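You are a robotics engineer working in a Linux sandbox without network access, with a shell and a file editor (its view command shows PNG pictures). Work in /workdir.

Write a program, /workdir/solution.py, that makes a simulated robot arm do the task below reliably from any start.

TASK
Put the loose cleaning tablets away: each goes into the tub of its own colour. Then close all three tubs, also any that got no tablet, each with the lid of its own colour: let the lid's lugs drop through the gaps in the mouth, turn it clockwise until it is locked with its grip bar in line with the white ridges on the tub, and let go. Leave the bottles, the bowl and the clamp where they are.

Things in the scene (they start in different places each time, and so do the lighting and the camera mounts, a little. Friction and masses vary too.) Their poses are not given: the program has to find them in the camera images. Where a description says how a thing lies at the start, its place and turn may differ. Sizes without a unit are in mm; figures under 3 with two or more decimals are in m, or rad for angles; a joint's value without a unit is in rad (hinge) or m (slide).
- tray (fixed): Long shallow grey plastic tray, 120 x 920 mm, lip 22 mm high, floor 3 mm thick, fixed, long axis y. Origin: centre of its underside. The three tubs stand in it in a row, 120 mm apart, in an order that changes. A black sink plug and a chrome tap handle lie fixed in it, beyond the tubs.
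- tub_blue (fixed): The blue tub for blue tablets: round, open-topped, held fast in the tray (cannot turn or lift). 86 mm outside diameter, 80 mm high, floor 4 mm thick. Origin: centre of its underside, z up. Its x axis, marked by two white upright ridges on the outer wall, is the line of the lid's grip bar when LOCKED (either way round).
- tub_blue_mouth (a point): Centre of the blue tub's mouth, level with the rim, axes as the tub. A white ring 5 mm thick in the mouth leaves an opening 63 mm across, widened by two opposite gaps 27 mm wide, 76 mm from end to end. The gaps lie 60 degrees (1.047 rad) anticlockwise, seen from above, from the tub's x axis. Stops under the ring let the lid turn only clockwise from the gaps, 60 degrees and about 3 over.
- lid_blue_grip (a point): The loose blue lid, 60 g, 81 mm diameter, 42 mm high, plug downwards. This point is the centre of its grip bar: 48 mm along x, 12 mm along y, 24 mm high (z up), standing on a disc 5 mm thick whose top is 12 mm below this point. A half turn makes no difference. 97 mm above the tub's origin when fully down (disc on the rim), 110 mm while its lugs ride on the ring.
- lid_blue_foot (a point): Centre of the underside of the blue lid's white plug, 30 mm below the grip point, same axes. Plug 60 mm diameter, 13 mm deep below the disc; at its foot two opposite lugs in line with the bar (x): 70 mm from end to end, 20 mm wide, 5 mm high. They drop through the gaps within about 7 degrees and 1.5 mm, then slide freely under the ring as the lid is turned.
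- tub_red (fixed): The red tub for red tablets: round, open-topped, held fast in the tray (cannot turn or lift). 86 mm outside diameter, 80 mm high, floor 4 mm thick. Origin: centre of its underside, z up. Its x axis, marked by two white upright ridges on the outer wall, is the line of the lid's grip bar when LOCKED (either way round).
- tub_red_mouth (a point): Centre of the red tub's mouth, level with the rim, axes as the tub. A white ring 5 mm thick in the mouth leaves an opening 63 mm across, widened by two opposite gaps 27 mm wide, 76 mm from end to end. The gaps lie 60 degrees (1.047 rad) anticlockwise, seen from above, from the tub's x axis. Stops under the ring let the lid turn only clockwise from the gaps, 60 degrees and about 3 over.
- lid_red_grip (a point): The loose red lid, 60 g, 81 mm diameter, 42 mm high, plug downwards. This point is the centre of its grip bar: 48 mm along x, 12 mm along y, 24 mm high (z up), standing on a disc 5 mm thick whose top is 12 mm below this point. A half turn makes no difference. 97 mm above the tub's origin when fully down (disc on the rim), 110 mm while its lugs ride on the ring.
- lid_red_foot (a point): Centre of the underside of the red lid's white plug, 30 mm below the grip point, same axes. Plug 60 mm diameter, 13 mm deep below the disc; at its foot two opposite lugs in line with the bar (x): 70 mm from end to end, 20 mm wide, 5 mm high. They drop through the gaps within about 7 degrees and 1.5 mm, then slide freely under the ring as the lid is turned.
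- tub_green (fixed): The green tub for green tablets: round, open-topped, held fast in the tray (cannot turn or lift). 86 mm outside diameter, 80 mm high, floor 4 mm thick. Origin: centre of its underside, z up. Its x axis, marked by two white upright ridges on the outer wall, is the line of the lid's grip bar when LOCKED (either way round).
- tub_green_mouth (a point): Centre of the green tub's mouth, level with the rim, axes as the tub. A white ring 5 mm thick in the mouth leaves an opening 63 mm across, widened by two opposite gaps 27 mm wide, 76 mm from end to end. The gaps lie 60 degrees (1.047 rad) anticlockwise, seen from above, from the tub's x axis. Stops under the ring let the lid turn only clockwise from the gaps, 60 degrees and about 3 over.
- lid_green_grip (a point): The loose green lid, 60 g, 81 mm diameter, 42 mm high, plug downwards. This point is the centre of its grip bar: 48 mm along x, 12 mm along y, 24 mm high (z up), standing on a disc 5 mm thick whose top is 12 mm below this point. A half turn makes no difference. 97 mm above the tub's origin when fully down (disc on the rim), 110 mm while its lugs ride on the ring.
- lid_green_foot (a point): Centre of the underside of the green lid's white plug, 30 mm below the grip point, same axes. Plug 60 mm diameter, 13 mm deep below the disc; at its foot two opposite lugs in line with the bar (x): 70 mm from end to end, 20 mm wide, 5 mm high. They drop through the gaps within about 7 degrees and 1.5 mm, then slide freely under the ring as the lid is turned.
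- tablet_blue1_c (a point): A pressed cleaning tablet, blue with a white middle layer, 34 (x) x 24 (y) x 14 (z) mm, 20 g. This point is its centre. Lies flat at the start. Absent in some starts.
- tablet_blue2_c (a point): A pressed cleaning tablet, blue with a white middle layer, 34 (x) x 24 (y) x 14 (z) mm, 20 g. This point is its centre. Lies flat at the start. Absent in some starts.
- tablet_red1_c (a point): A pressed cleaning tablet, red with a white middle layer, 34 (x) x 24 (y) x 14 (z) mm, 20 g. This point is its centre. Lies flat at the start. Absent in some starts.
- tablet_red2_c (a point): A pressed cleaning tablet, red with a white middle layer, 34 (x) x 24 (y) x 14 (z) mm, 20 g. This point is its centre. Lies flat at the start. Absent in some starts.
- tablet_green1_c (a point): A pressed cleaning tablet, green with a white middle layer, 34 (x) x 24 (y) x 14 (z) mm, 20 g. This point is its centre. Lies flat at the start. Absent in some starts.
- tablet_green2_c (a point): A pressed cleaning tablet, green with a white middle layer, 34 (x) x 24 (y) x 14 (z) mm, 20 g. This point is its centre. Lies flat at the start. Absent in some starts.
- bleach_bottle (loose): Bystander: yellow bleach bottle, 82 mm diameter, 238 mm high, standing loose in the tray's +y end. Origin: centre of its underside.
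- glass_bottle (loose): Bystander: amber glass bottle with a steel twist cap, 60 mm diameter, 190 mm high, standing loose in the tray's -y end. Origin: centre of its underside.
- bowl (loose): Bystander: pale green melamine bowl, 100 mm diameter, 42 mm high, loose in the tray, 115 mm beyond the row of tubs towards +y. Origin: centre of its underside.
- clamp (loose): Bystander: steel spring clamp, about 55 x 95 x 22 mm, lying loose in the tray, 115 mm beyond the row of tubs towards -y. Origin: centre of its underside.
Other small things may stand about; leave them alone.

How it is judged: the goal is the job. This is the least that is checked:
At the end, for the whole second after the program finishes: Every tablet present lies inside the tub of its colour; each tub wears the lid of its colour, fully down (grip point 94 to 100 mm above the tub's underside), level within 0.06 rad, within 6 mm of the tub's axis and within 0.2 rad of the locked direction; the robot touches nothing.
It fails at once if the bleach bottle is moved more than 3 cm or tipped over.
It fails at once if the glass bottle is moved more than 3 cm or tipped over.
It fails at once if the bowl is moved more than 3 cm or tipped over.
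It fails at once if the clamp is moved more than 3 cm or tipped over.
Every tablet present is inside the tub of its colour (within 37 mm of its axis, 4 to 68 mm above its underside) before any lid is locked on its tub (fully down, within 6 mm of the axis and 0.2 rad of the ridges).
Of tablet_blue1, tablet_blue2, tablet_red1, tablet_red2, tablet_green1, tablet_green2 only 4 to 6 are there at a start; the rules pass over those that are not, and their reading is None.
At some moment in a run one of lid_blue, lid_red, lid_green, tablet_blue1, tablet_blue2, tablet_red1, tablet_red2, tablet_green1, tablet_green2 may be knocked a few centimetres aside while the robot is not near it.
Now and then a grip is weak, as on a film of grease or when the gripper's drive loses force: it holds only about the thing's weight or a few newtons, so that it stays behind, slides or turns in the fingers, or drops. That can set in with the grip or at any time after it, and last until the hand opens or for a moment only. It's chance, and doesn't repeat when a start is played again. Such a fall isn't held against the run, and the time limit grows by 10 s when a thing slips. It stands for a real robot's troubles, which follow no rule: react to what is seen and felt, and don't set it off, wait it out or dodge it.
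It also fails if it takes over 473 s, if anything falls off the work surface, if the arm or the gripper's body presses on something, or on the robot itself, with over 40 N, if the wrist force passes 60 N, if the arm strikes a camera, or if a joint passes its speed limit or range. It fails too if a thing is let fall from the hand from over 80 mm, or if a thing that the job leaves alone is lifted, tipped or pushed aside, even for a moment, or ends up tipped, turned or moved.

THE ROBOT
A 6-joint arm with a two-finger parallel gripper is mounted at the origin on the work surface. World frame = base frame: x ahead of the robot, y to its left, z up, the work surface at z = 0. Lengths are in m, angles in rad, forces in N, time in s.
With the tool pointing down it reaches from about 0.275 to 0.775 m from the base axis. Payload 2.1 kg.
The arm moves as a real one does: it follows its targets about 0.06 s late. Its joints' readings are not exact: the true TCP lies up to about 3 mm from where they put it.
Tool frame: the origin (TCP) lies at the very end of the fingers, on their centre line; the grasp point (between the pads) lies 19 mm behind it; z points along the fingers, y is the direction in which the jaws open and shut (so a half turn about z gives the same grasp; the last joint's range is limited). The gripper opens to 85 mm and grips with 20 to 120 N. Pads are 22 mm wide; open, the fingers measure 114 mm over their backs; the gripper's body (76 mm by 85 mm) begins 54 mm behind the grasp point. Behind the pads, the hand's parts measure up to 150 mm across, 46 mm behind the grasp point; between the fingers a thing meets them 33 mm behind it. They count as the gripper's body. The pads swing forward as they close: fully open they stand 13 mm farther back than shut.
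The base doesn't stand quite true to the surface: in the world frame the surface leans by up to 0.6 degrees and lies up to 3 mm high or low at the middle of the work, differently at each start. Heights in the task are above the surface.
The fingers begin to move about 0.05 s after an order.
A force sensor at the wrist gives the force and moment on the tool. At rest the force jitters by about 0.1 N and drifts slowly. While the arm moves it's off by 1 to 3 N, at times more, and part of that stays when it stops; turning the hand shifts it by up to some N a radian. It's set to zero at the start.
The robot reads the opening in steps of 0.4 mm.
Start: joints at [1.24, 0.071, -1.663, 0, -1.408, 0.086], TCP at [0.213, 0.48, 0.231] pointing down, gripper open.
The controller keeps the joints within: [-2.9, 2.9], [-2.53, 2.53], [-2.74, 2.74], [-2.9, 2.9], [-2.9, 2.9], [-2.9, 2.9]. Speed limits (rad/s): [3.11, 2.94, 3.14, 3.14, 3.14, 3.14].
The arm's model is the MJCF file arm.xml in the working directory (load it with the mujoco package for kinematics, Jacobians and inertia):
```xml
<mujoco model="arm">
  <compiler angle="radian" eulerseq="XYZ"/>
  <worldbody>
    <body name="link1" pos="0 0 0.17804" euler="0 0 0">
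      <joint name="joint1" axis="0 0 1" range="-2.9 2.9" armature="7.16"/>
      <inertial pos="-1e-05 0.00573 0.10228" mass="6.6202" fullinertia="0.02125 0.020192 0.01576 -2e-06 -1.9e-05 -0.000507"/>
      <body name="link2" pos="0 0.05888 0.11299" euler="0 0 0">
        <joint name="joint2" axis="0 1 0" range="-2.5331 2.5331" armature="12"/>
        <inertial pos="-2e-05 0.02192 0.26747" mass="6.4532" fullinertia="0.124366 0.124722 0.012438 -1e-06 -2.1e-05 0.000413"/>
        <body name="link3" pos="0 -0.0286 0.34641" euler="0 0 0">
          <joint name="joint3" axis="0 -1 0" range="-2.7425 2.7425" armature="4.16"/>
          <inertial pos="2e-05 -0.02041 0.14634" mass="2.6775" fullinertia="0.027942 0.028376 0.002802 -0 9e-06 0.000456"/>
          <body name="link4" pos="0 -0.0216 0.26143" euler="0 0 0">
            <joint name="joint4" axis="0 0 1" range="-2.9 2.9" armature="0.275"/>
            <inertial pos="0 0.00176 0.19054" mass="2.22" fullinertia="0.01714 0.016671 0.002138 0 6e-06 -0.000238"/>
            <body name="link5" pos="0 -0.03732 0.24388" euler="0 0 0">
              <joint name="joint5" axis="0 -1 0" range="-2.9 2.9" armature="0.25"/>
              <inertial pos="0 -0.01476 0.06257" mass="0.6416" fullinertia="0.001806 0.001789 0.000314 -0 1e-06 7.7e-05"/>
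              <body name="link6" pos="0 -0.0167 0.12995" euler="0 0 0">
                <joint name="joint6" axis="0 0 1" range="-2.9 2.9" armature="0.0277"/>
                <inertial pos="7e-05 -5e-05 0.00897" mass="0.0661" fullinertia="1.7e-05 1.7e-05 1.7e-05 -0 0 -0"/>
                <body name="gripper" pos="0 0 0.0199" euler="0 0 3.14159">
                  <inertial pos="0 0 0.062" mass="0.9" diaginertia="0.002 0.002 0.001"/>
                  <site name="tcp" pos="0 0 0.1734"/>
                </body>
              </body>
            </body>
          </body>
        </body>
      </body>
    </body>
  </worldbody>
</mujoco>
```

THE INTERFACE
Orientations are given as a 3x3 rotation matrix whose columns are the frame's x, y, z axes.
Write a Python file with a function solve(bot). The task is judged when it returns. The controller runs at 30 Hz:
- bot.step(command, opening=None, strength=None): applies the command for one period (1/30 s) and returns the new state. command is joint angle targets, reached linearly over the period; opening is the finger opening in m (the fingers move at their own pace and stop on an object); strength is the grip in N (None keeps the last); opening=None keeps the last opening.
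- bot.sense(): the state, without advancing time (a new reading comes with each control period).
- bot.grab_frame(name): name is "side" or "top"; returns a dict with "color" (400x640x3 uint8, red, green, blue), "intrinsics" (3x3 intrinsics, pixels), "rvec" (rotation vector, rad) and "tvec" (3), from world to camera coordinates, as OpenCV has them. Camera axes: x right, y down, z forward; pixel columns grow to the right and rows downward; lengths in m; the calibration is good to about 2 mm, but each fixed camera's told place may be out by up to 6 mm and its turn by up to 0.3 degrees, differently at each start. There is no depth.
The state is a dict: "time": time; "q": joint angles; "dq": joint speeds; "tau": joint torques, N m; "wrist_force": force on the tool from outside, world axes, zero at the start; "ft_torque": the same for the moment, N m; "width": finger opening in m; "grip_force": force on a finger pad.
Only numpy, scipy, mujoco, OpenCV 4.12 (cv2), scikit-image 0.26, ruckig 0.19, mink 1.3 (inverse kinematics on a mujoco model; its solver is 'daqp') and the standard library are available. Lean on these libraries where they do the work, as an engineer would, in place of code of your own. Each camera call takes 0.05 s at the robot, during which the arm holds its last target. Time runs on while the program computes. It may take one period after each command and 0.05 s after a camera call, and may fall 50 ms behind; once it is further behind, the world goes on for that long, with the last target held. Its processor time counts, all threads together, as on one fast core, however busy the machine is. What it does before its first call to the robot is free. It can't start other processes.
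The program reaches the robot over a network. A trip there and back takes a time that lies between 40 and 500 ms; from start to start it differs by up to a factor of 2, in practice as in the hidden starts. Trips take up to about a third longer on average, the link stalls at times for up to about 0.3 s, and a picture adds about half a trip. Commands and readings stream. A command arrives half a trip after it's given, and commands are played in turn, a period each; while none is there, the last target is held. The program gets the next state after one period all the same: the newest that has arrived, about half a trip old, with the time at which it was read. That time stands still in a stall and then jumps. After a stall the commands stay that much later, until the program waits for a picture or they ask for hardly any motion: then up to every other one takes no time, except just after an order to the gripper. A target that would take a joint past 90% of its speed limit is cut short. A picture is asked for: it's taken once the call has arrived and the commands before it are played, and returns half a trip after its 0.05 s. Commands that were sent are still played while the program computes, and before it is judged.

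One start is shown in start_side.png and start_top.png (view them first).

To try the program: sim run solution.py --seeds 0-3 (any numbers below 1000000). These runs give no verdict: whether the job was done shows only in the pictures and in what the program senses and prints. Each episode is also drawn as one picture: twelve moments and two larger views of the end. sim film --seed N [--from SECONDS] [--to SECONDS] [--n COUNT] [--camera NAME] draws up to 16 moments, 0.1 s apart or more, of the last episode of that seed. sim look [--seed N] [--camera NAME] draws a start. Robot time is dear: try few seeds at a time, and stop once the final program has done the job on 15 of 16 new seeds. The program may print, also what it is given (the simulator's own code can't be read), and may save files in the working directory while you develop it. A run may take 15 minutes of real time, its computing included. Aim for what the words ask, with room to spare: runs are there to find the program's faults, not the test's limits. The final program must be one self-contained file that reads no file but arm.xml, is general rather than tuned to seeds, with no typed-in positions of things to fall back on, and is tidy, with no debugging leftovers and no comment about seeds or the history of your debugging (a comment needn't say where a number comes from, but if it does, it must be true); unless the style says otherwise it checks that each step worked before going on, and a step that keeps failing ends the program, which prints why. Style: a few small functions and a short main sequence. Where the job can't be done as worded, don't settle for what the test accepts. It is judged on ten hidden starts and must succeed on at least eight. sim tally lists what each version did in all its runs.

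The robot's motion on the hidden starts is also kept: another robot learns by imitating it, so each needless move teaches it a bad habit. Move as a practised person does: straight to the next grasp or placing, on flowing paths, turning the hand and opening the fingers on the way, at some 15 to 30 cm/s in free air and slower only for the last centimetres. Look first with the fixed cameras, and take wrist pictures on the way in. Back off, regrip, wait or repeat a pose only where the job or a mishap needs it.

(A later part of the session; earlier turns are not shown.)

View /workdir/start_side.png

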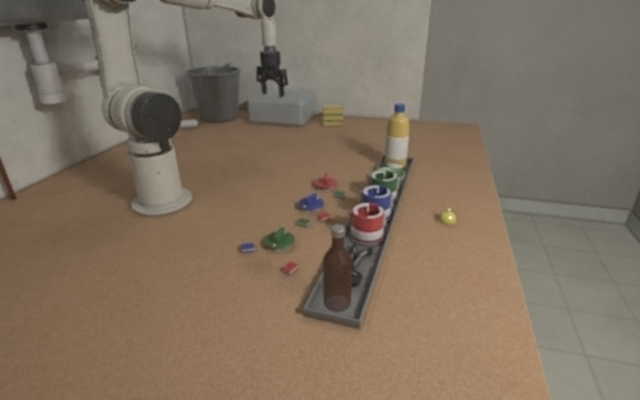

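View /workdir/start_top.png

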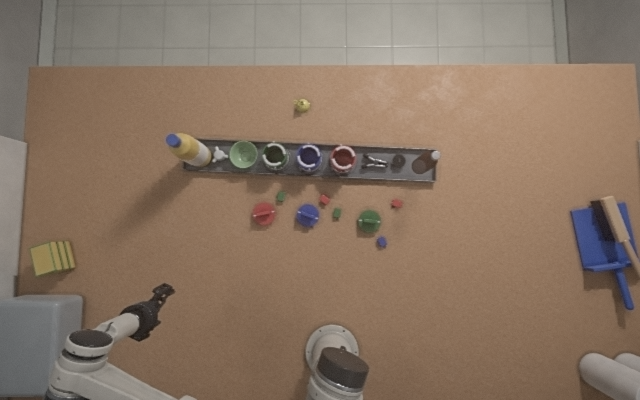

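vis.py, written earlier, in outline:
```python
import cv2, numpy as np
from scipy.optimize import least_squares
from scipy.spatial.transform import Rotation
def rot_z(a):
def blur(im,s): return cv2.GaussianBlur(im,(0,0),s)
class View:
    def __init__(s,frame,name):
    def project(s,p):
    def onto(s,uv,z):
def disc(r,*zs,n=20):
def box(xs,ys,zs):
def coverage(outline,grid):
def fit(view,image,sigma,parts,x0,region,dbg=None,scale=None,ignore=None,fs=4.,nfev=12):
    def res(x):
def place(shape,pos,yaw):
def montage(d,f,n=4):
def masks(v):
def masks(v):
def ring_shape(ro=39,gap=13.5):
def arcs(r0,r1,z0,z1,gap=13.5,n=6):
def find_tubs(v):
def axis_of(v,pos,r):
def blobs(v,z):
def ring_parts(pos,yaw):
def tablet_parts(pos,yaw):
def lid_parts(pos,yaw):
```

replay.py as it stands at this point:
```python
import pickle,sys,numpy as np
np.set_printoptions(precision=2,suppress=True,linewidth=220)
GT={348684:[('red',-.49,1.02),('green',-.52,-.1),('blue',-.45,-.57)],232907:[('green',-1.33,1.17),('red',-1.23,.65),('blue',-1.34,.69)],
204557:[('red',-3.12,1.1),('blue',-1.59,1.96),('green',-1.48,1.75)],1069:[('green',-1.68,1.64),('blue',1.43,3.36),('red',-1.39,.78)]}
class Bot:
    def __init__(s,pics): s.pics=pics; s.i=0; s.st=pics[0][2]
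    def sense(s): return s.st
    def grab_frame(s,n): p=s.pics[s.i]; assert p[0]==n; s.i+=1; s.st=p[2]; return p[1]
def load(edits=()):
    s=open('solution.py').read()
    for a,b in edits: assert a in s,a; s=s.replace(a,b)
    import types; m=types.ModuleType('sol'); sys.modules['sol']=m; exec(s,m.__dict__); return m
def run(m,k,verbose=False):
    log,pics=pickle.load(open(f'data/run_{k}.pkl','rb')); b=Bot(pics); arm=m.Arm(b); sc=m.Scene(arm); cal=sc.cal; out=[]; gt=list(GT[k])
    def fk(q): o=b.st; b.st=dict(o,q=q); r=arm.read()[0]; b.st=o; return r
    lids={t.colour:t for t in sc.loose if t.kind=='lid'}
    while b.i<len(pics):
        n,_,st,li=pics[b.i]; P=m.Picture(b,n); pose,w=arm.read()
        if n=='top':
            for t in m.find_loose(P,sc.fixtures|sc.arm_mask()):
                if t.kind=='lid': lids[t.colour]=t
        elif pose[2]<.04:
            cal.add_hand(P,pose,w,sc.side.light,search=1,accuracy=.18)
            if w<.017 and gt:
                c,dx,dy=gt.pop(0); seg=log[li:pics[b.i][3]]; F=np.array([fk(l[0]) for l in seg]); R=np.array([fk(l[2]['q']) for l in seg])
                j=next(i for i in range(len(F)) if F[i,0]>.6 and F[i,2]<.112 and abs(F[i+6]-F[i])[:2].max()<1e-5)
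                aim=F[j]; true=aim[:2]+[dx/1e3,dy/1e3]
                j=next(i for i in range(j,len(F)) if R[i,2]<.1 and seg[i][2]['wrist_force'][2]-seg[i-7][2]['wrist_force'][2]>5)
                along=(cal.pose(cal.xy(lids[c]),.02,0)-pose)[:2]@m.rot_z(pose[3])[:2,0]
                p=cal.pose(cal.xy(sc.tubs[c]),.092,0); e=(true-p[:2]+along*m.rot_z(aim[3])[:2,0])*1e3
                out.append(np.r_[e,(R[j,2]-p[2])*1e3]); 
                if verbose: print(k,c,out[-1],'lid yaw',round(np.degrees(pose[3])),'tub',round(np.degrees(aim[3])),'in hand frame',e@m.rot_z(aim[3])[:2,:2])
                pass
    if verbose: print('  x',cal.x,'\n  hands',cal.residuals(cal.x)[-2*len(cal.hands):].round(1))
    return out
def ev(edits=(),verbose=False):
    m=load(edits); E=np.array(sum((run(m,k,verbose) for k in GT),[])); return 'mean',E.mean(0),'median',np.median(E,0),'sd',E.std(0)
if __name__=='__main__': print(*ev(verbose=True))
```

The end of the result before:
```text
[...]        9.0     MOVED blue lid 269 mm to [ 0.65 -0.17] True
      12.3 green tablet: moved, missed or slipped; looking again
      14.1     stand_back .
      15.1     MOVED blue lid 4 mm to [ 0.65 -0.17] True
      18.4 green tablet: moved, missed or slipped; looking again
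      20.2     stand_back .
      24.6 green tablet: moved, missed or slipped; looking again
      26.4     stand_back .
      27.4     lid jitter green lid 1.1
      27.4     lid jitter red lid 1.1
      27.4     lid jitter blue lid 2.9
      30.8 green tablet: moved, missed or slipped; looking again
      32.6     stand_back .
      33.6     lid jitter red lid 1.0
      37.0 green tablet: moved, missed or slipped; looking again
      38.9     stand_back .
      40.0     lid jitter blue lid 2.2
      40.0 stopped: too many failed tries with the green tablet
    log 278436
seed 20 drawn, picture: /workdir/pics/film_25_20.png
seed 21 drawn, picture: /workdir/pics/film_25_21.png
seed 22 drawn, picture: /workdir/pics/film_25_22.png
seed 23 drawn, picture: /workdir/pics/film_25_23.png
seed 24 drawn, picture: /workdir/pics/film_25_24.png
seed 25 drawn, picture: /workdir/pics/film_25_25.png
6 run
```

```bash
cd /workdir; cat > sheet.py <<'E'
from replay import *
import cv2; from vis import montage
m=load(); k=sys.argv[1]; t0,t1=map(float,sys.argv[2:4])
log,pics=pickle.load(open(f'data/run_{k}.pkl','rb')); b=Bot(pics); arm=m.Arm(b); o=[]
def fk(q): b.st=dict(b.st,q=q); return arm.read()[0]
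for n,f,st,_ in pics:
    if t0<=st['time']<=t1:
        im=f['color'][...,::-1]
        if n=='top': im=im[110:270,200:440]
        else:
            b.st=st; b.pics=[(n,f,st)]; b.i=0; u=m.Picture(b,n).told.project(fk(st['q'])[:3]).astype(int); im=im[max(u[1]-50,0):u[1]+30,u[0]-60:u[0]+60]
        im=cv2.resize(im,(600,400),interpolation=cv2.INTER_CUBIC); cv2.putText(im,f"{st['time']:.1f} w{st['width']*1e3:.0f}",(5,20),0,.7,(255,255,255),2); o.append(im)
montage(o[:12],f'/tmp/s{k}.png',3)
if len(sys.argv)>4:
    a,c,n=map(float,sys.argv[4:7])
    for q,op,st in [l for l in log if a<l[2]['time']<c][::int(n)]: print(round(st['time'],2),fk(q)[:3]*1e3,fk(st['q'])[:3]*1e3,st['wrist_force'],st['ft_torque'],round(st['grip_force'],1),round(st['width']*1e3,1))
E
python sheet.py 278436 0 16 4.3 7 3; echo; python sheet.py 302375 0 45; python sheet.py 357083 0 23 4.5 7.2 3; echo; python sheet.py 20072 50 104 24.5 28 3;  python sheet.py 153921 35 60
```

View /tmp/s278436.png

View /tmp/s302375.png

View /tmp/s357083.png

View /tmp/s20072.png

```text
4.31 [462.96   5.03  96.09] [447.88  32.06 153.4 ] [-0.28 -0.07  1.47] [-0.04 -0.03  0.  ] 0.0 41.9
4.4 [462.96   5.03  90.06] [456.98  14.65 146.86] [ 0.73 -0.66  1.26] [-0.07 -0.04  0.  ] 0.0 41.9
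4.51 [462.96   5.03  85.6 ] [462.33   4.79 134.79] [ 0.68 -0.73  0.42] [-0.07 -0.03  0.01] 0.0 41.9
4.62 [462.96   5.03  83.51] [463.06   4.22 119.71] [-0.32 -0.19  0.44] [-0.   -0.01  0.  ] 0.0 41.9
4.72 [462.96   5.03  83.12] [462.52   5.08 106.88] [-0.77  0.04  0.52] [ 0.01 -0.01  0.  ] 0.0 41.9
4.81 [462.96   5.03  83.12] [462.57   5.37  98.42] [-0.21 -0.26 -0.33] [-0.   -0.01 -0.  ] 0.0 41.9
4.91 [462.96   5.03  83.12] [462.9    5.41  92.06] [ 0.1   0.45 -0.05] [-0. -0. -0.] 0.0 41.9
4.99 [462.96   5.03  83.12] [463.03   5.42  87.86] [-0.53  0.    0.54] [-0.   -0.02  0.01] 0.0 41.9
5.82 [462.96   5.03  83.12] [463.     5.05  83.17] [-0.46 -0.08  0.3 ] [-0.   -0.01  0.  ] 0.0 0.0
5.91 [462.96   5.03  83.12] [463.     5.05  83.17] [-0.28  0.14  0.1 ] [ 0.   -0.01  0.  ] 0.0 0.0
5.98 [462.96   5.03  83.12] [463.     5.05  83.17] [-0.22  0.21  0.15] [-0.   -0.01  0.  ] 0.0 0.0
6.12 [462.96   5.03  83.32] [463.     5.05  83.17] [-0.44  0.26  0.5 ] [-0.01 -0.01 -0.  ] 0.0 0.0
6.16 [462.96   5.03  86.12] [463.     5.05  83.17] [-0.17  0.3   0.05] [ 0.   -0.01  0.01] 0.0 0.0
6.31 [462.96   5.03  94.65] [463.     5.05  83.17] [-0.2  -0.12  0.43] [ 0.01 -0.01  0.01] 0.0 14.4
6.41 [462.96   5.03 108.15] [463.     5.05  83.17] [-0.21  0.31  0.04] [ 0.   -0.01  0.  ] 0.0 29.6
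6.5 [462.93   5.06 123.1 ] [463.     5.05  83.17] [-0.55  0.16  0.22] [ 0.   -0.01  0.  ] 0.0 41.5
6.62 [461.13   6.65 137.44] [463.     5.05  83.17] [-0.31  0.11  0.31] [-0.   -0.01 -0.  ] 0.0 41.9
6.71 [452.96  13.87 149.43] [462.11   4.95  83.71] [-0.34  0.02  0.11] [-0.01 -0.    0.  ] 0.0 41.9
6.79 [436.98  28.   158.54] [461.45   4.88  88.33] [-0.54  0.45 -0.75] [-0.  0.  0.] 0.0 41.9
6.9 [417.18  45.51 166.24] [462.21   4.96 102.15] [-0.24  0.55 -0.53] [-0.   -0.01  0.  ] 0.0 41.9
6.97 [396.98  63.37 173.8 ] [462.92   5.04 114.21] [-0.08  0.47  0.76] [-0.01 -0.01 -0.  ] 0.0 41.9

5.28 [522.29 361.33   2.92] [522.3  361.43   2.94] [-0.22  0.3  -0.12] [0.01 0.   0.01] 1.3 23.9
5.42 [522.29 361.33   4.42] [522.32 361.4    2.94] [-0.    0.45 -0.26] [0.02 0.   0.01] 1.3 23.9
5.47 [522.29 361.33  10.89] [522.33 361.4    2.94] [0.06 0.38 0.25] [0.02 0.   0.02] 1.3 23.9
5.55 [522.29 361.33  23.09] [522.33 361.39   2.94] [0.01 0.68 0.2 ] [0.02 0.01 0.02] 1.3 23.9
5.7 [522.29 361.33  37.89] [522.33 361.39   2.94] [0.04 0.74 0.17] [0.01 0.01 0.01] 1.3 23.9
5.81 [522.32 360.07  52.52] [522.33 361.39   2.94] [-0.17  0.32 -0.17] [ 0.02 -0.    0.02] 1.3 23.9
5.88 [522.49 351.79  65.12] [522.33 361.38   3.03] [ 0.22  0.31 -0.16] [ 0.02 -0.02  0.01] 1.3 23.9
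6.01 [522.89 332.67  74.57] [521.63 360.81   6.24] [-0.56  0.92 -1.13] [ 0.01 -0.    0.01] 1.1 23.9
6.06 [523.42 306.74  82.05] [521.16 360.43   9.68] [-0.77  0.29 -1.07] [0.01 0.   0.02] 0.8 23.9
6.06 [523.99 279.67  89.2 ] [521.16 360.43   9.68] [-0.77  0.29 -1.07] [0.01 0.   0.02] 0.8 23.9
6.28 [524.49 255.44  95.6 ] [522.54 361.47  43.54] [-0.08  0.31  1.35] [ 0.02 -0.01  0.02] 0.0 0.0
6.41 [524.8  240.36  99.58] [523.5  359.65  59.71] [-0.35 -0.27  1.81] [-0.01 -0.01  0.02] 0.0 0.0
6.52 [524.92 234.56 101.11] [523.41 358.53  60.28] [-0.13  1.95 -0.71] [ 0.09 -0.01  0.01] 0.0 0.0
6.58 [524.92 234.56 101.76] [521.51 352.47  62.32] [-0.31  1.68 -1.07] [0.1  0.01 0.01] 0.0 0.0
6.71 [524.92 234.56 106.25] [522.1  328.24  74.38] [0.2  1.13 0.27] [0.05 0.   0.02] 0.0 0.0
6.81 [524.02 234.37 116.27] [523.19 301.2   83.16] [-0.85 -1.1   0.7 ] [ 0.01 -0.    0.  ] 0.0 0.0
6.88 [516.91 232.9  126.74] [523.82 280.38  88.88] [-0.58 -0.37 -0.69] [0.   0.   0.02] 0.0 0.0
7.0 [498.99 229.2  131.95] [524.84 252.05  96.84] [ 0.42 -1.17  0.43] [-0.06  0.01  0.02] 0.0 0.0
7.07 [473.31 223.89 132.92] [525.43 241.39 100.01] [-0.13 -1.2  -0.81] [-0.06  0.01  0.02] 0.0 0.0

24.53 [ 487.62 -329.23   18.15] [ 492.71 -286.02   79.06] [-0.24 -0.29 -0.86] [-0.   -0.01  0.01] 0.0 41.9
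24.65 [ 487.62 -329.23   12.51] [ 490.05 -311.2    74.67] [ 0.66 -0.54 -1.09] [-0.05  0.01  0.01] 0.0 41.9
24.76 [ 487.62 -329.23    8.72] [ 488.57 -325.75   65.58] [ 0.95 -1.04  0.77] [-0.08 -0.01  0.03] 0.0 41.9
24.83 [ 487.62 -329.23    7.27] [ 488.33 -329.19   56.08] [ 0.93 -1.37  0.43] [-0.04 -0.    0.02] 0.0 41.9
24.9 [ 487.62 -329.23    7.1 ] [ 488.56 -329.5    46.57] [ 1.52 -0.52 -0.29] [-0.02 -0.01  0.01] 0.0 41.9
25.05 [ 487.62 -329.23    7.1 ] [ 487.71 -328.58   27.08] [ 0.16 -0.4  -0.38] [-0.   -0.01  0.02] 0.0 41.9
25.1 [ 487.62 -329.23    7.1 ] [ 487.68 -328.56   22.65] [ 0.51 -0.64 -0.54] [ 0.   -0.01  0.02] 0.0 41.9
25.23 [ 487.62 -329.23    7.1 ] [ 488.05 -328.77   14.53] [ 0.5  -0.56  0.02] [-0.01 -0.01  0.02] 0.0 41.9
26.17 [ 487.62 -329.23    7.76] [ 487.71 -329.29    7.2 ] [ 0.73 -0.98 -0.05] [ 0.   -0.01  0.02] 0.8 23.9
26.26 [ 487.62 -329.23   12.25] [ 487.71 -329.29    7.21] [ 0.87 -0.8  -0.27] [ 0.   -0.02  0.03] 0.8 23.9
26.35 [ 487.62 -329.23   22.76] [ 487.71 -329.28    7.2 ] [ 1.11 -0.7   0.07] [-0.01 -0.01  0.03] 0.8 23.9
26.45 [ 487.62 -329.23   37.1 ] [ 487.72 -329.28    7.2 ] [ 1.03 -0.92 -0.09] [-0.01 -0.01  0.02] 0.8 23.9
26.53 [ 487.65 -328.94   51.98] [ 487.72 -329.28    7.2 ] [ 1.13 -0.61  0.32] [-0.02 -0.02  0.03] 0.8 23.9
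26.66 [ 488.11 -324.43   65.06] [ 487.33 -329.06    7.66] [ 1.28 -0.44 -0.34] [-0.01 -0.02  0.03] 0.8 23.9
26.76 [ 489.6  -309.73   73.82] [ 486.16 -328.39   12.74] [ 1.3  -1.47 -0.87] [ 0.   -0.01  0.03] 0.6 23.9
26.86 [ 492.05 -285.48   78.51] [ 486.58 -328.63   25.59] [ 0.77 -0.84 -1.05] [-0.   -0.02  0.03] 0.0 19.0
26.93 [ 494.84 -257.96   81.82] [ 487.43 -329.11   38.05] [ 1.2  -1.08  0.32] [-0.   -0.01  0.02] 0.0 7.0
27.05 [ 497.35 -233.19   84.72] [ 487.92 -329.13   56.46] [ 0.86 -0.82  0.1 ] [-0.04 -0.01  0.01] 0.0 0.0
27.11 [ 498.91 -217.77   86.53] [ 488.09 -327.09   64.08] [ 1.16 -1.5   0.37] [-0.07  0.01  0.01] 0.0 0.0
27.27 [ 499.51 -211.84   87.22] [ 490.57 -302.66   76.82] [ 0.54 -3.25 -0.03] [-0.06 -0.    0.02] 0.0 0.0
27.37 [ 499.51 -211.84   87.87] [ 493.19 -275.52   80.62] [ 1.4  -0.94  0.31] [-0.01 -0.01  0.02] 0.0 0.0
27.43 [ 499.51 -211.84   92.36] [ 495.24 -256.44   82.93] [ 0.89 -0.31  0.32] [ 0.01 -0.02  0.02] 0.0 0.0
27.56 [ 499.47 -211.84  102.85] [ 498.84 -226.21   86.98] [0.68 1.12 0.33] [ 0.06 -0.02  0.02] 0.0 0.0
27.66 [ 497.32 -211.56  116.09] [ 500.43 -213.38   88.56] [0.24 0.32 0.02] [ 0.06 -0.02  0.02] 0.0 0.0
27.76 [ 486.82 -210.19  125.68] [ 500.3  -210.68   88.4 ] [ 0.94 -0.53 -0.08] [-0.01 -0.04  0.02] 0.0 0.0
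27.83 [ 465.49 -207.41  129.68] [ 499.02 -211.36   88.58] [ 0.64 -0.44 -0.54] [-0.02 -0.01  0.02] 0.0 0.0
27.96 [ 438.45 -203.89  130.73] [ 497.91 -211.98   96.44] [ 0.26 -1.26 -1.1 ] [-0.01 -0.01  0.02] 0.0 0.0
```

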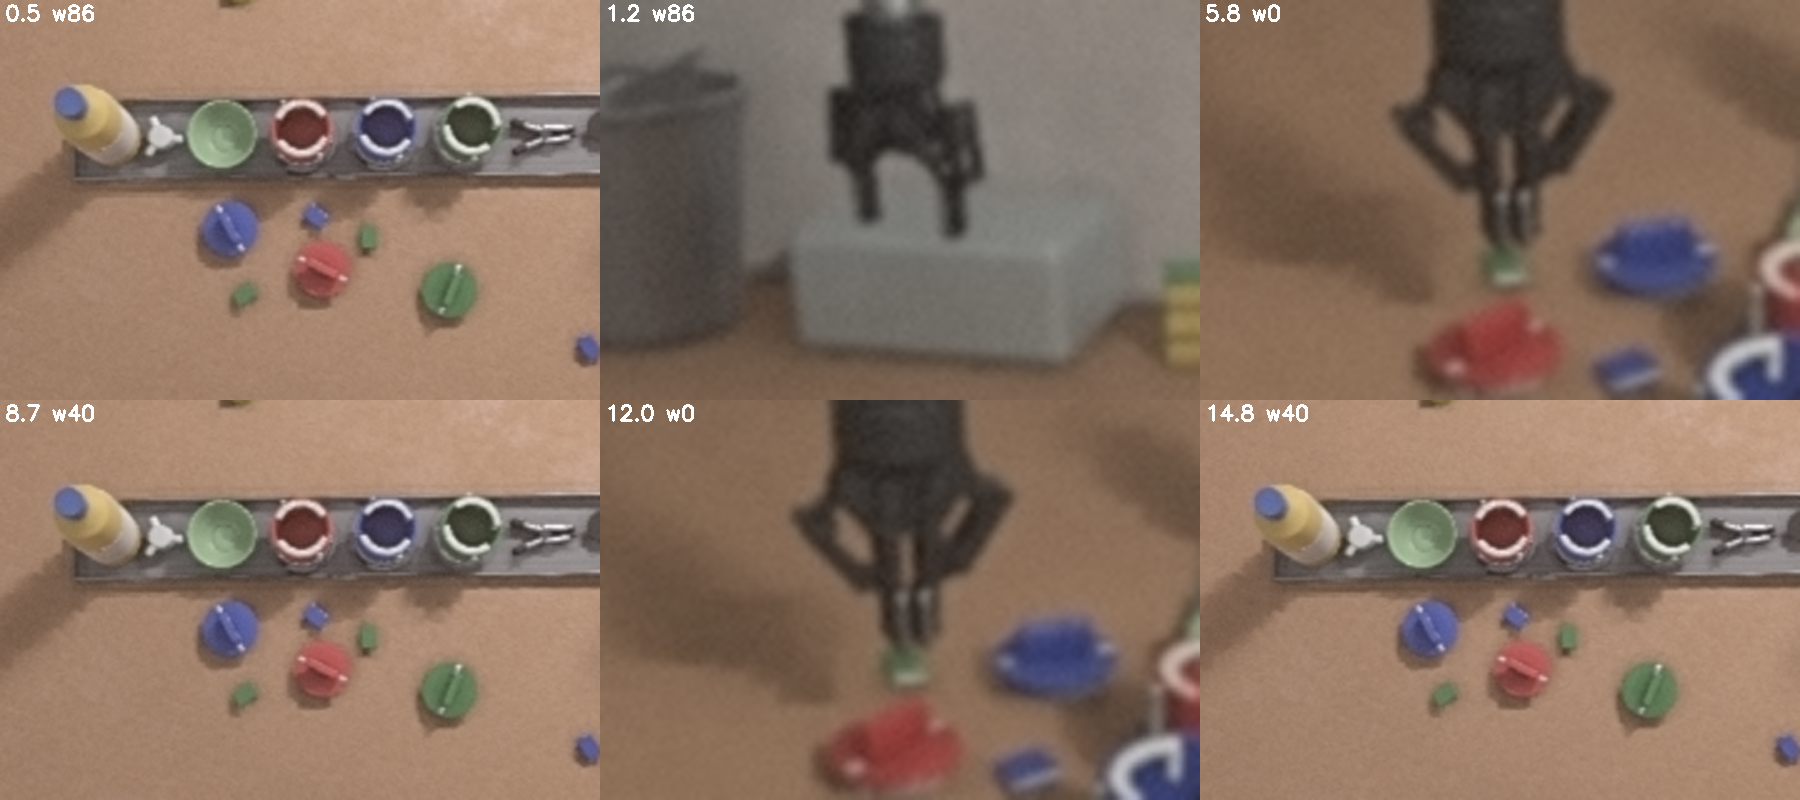

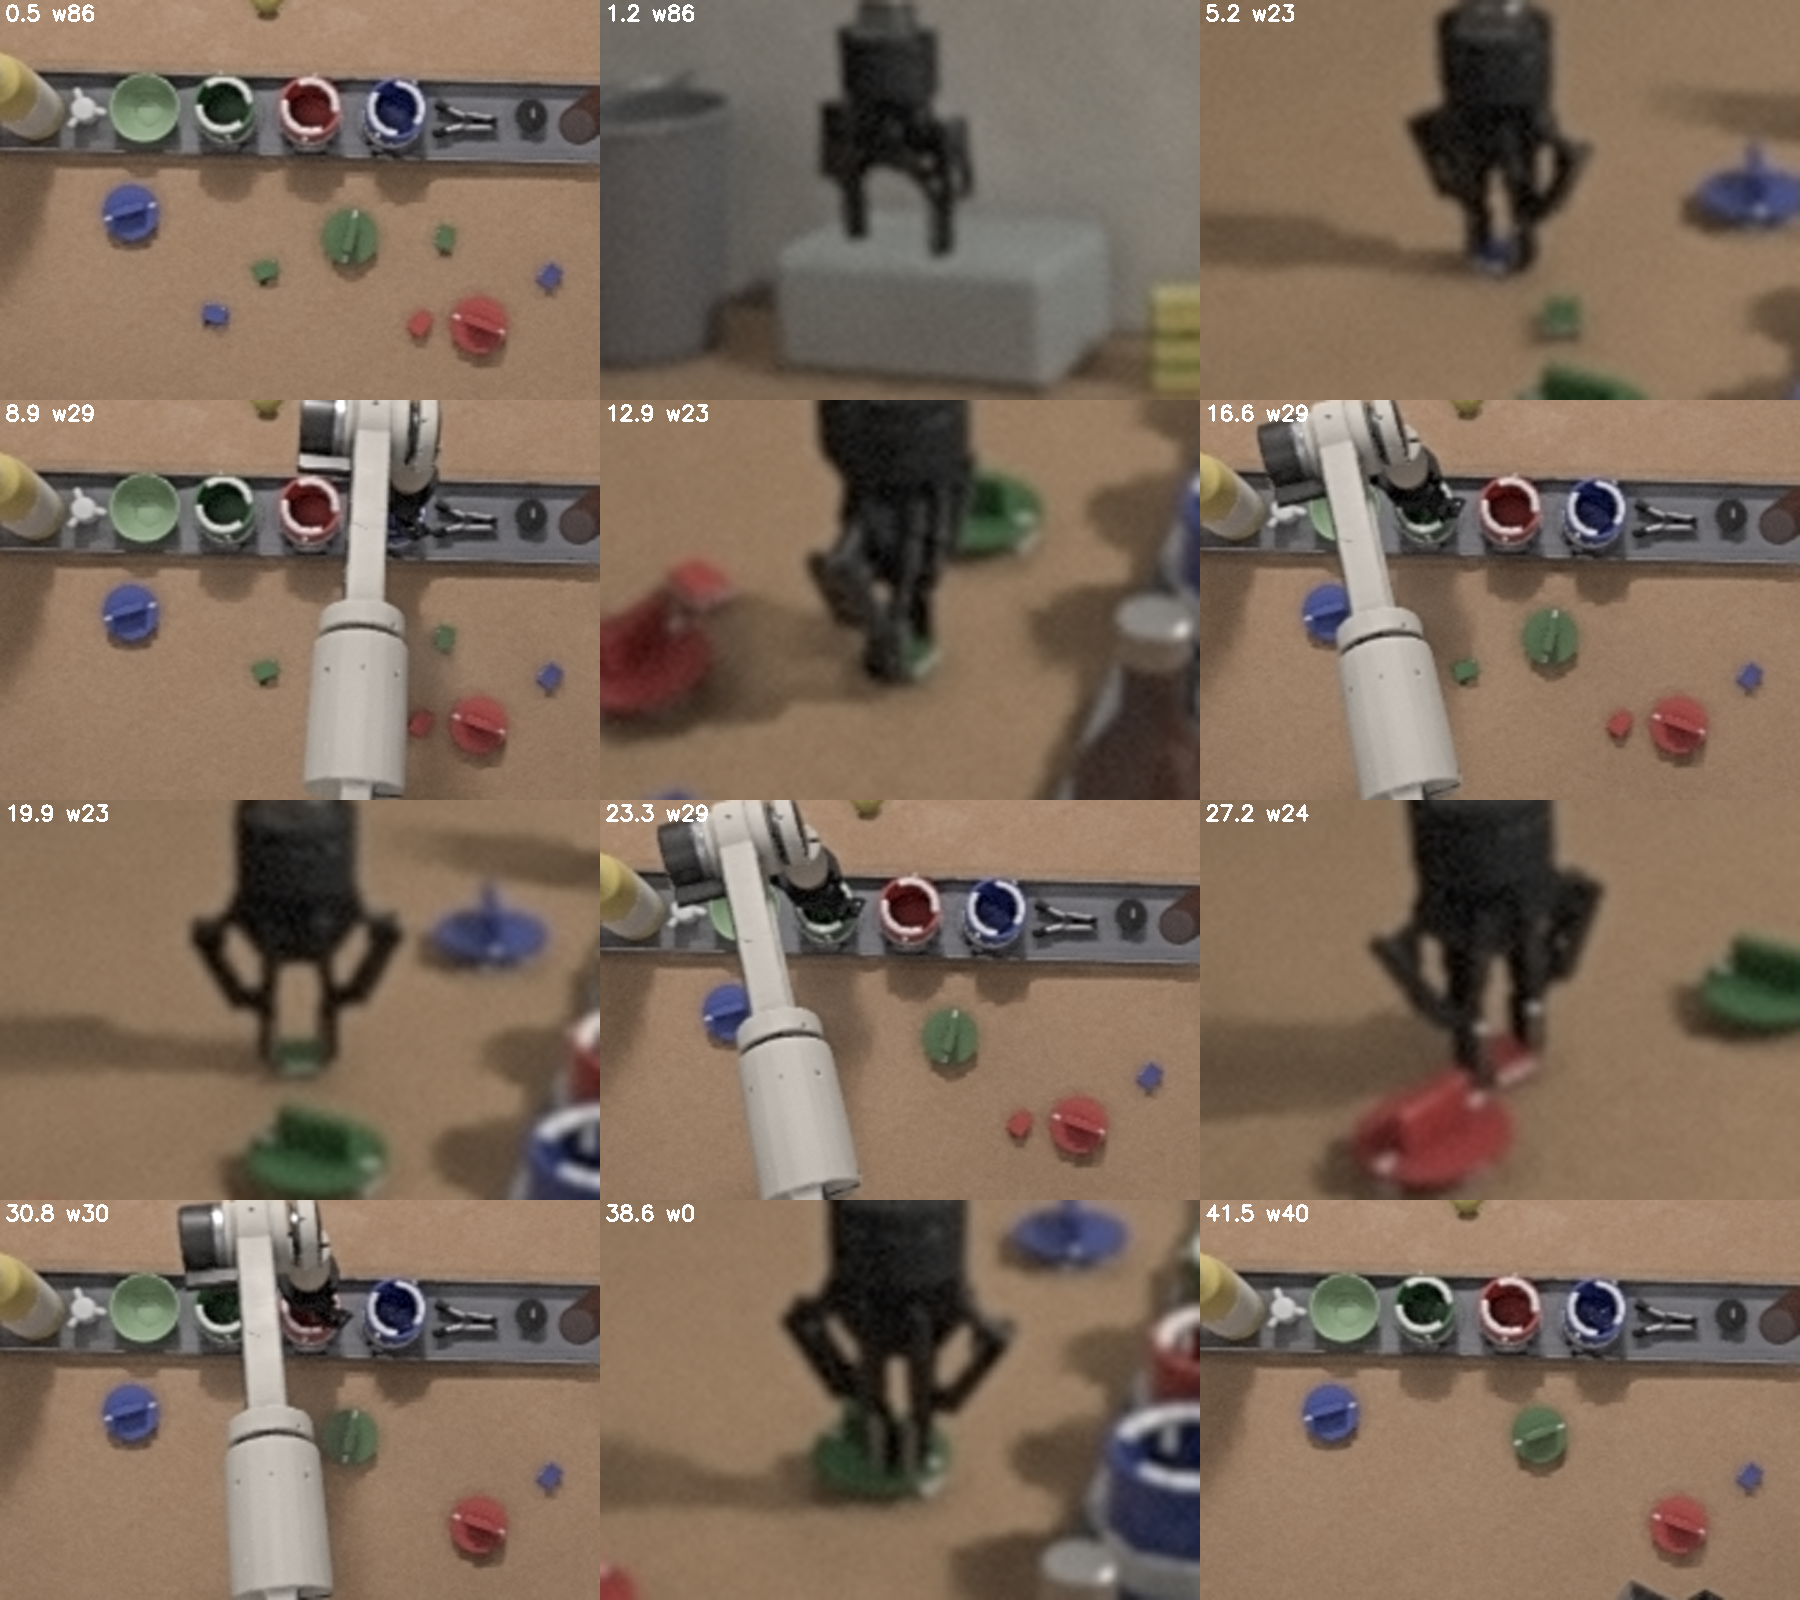

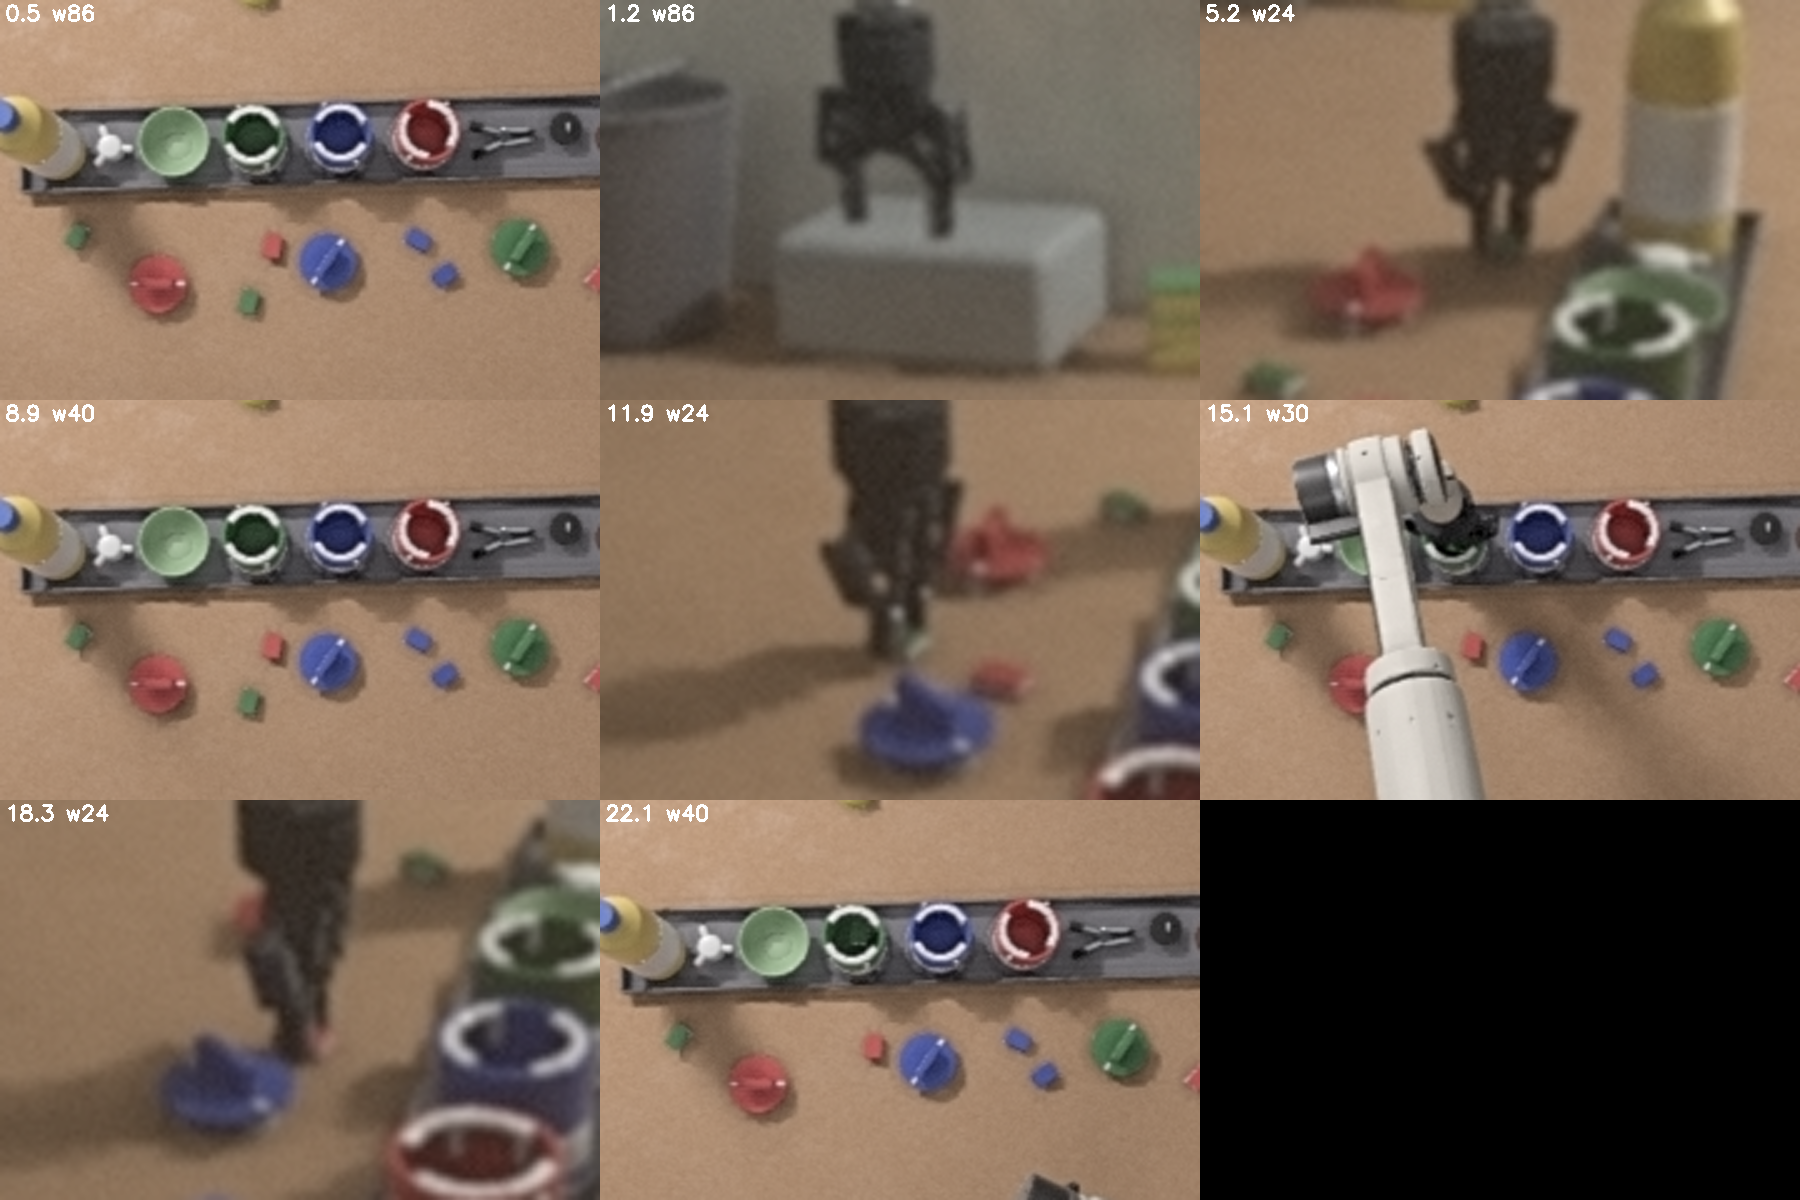

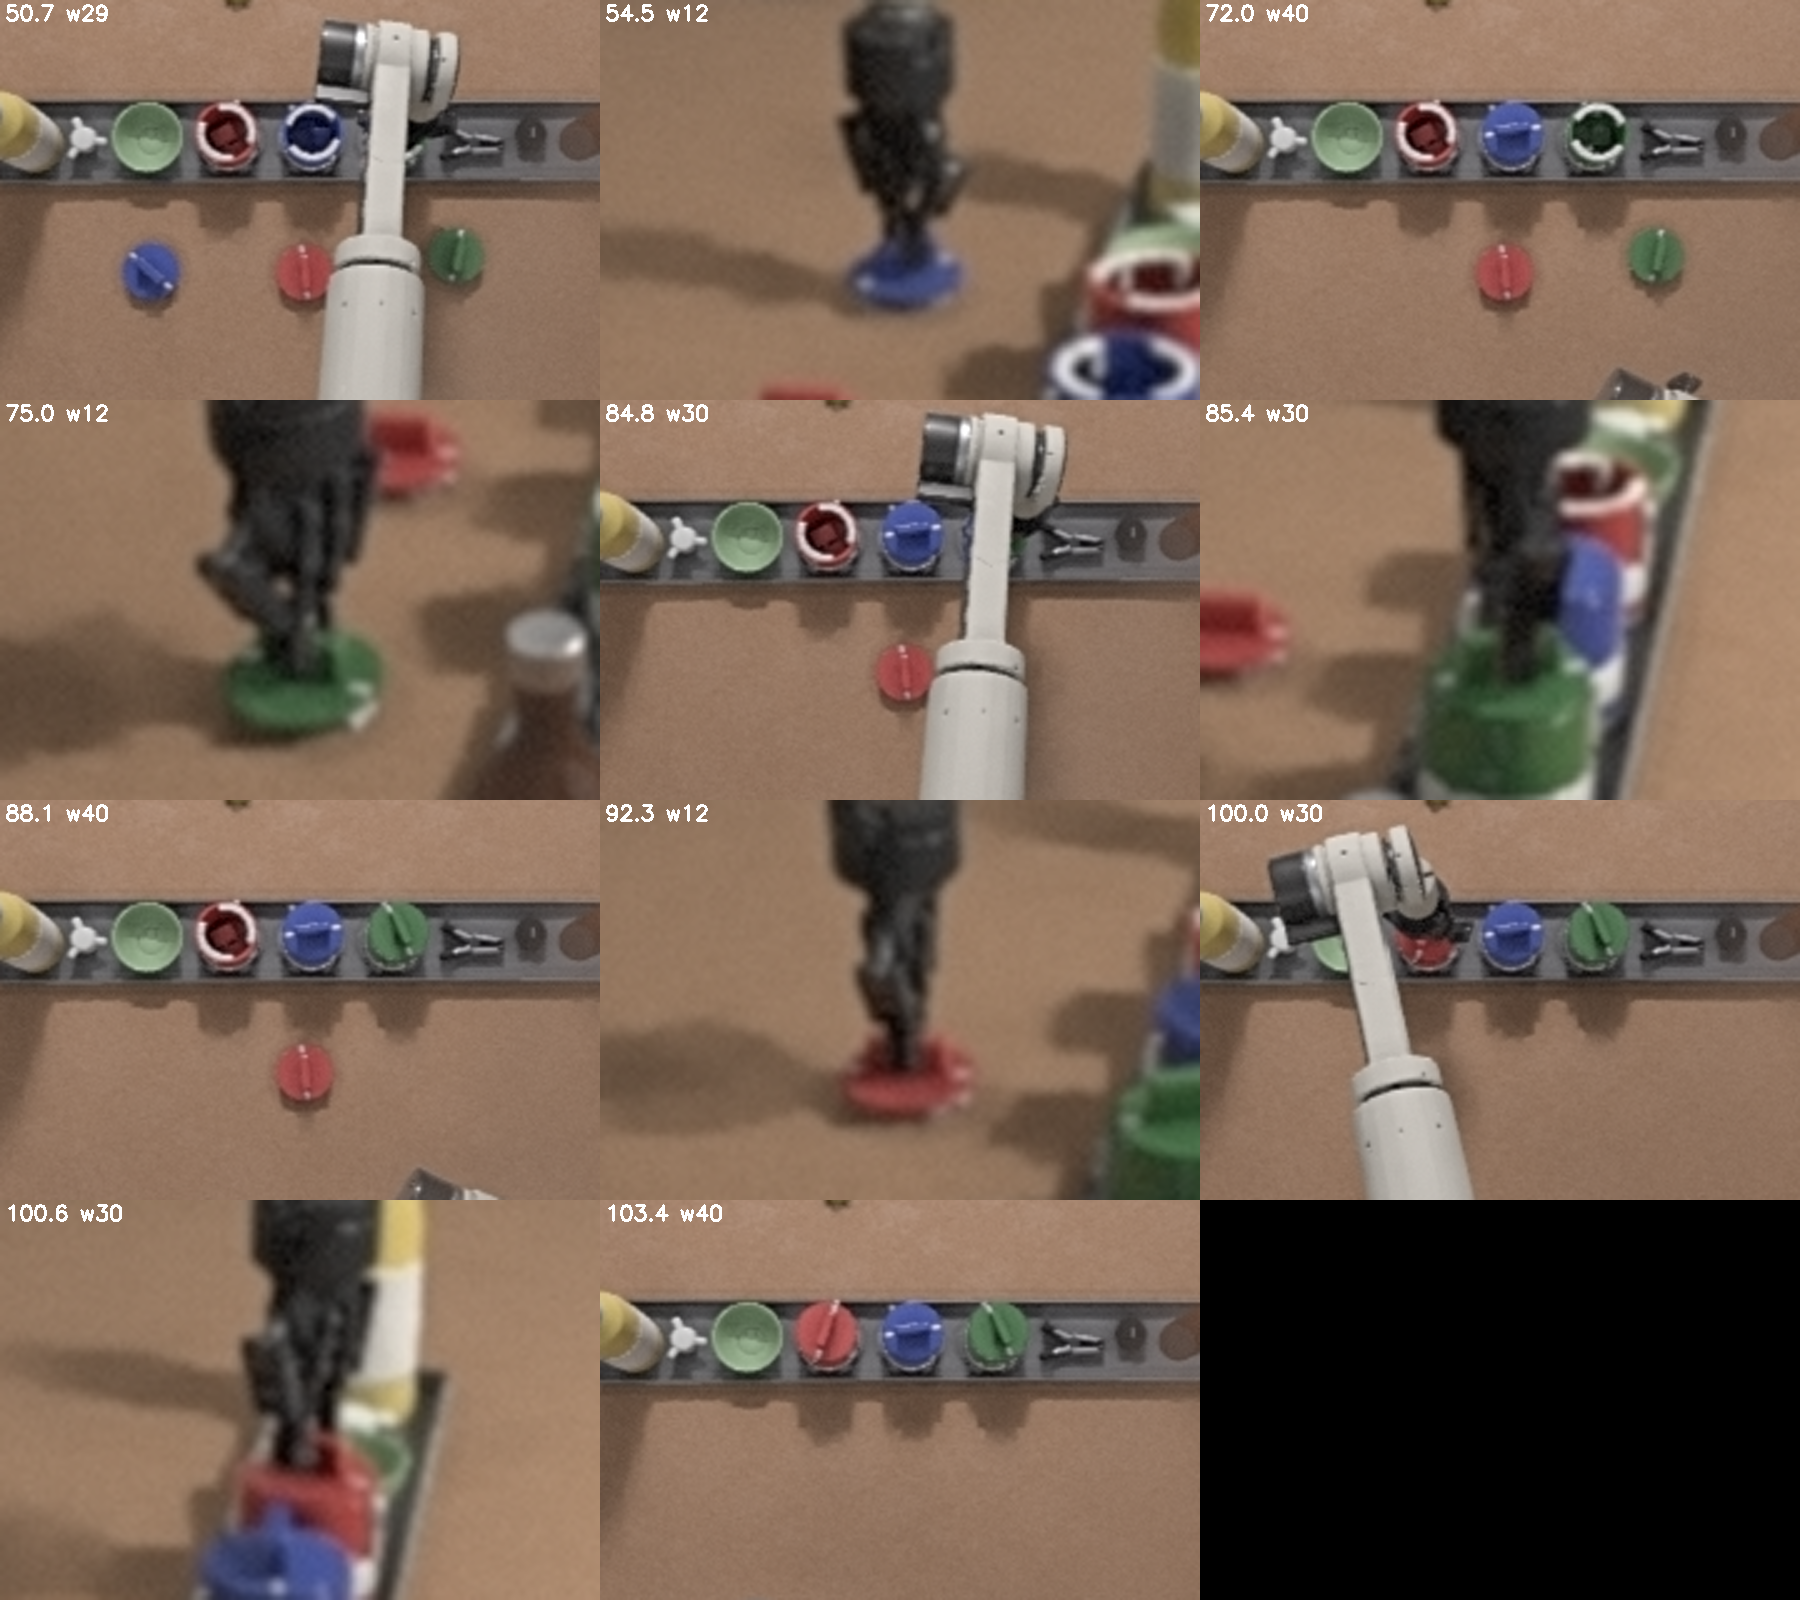

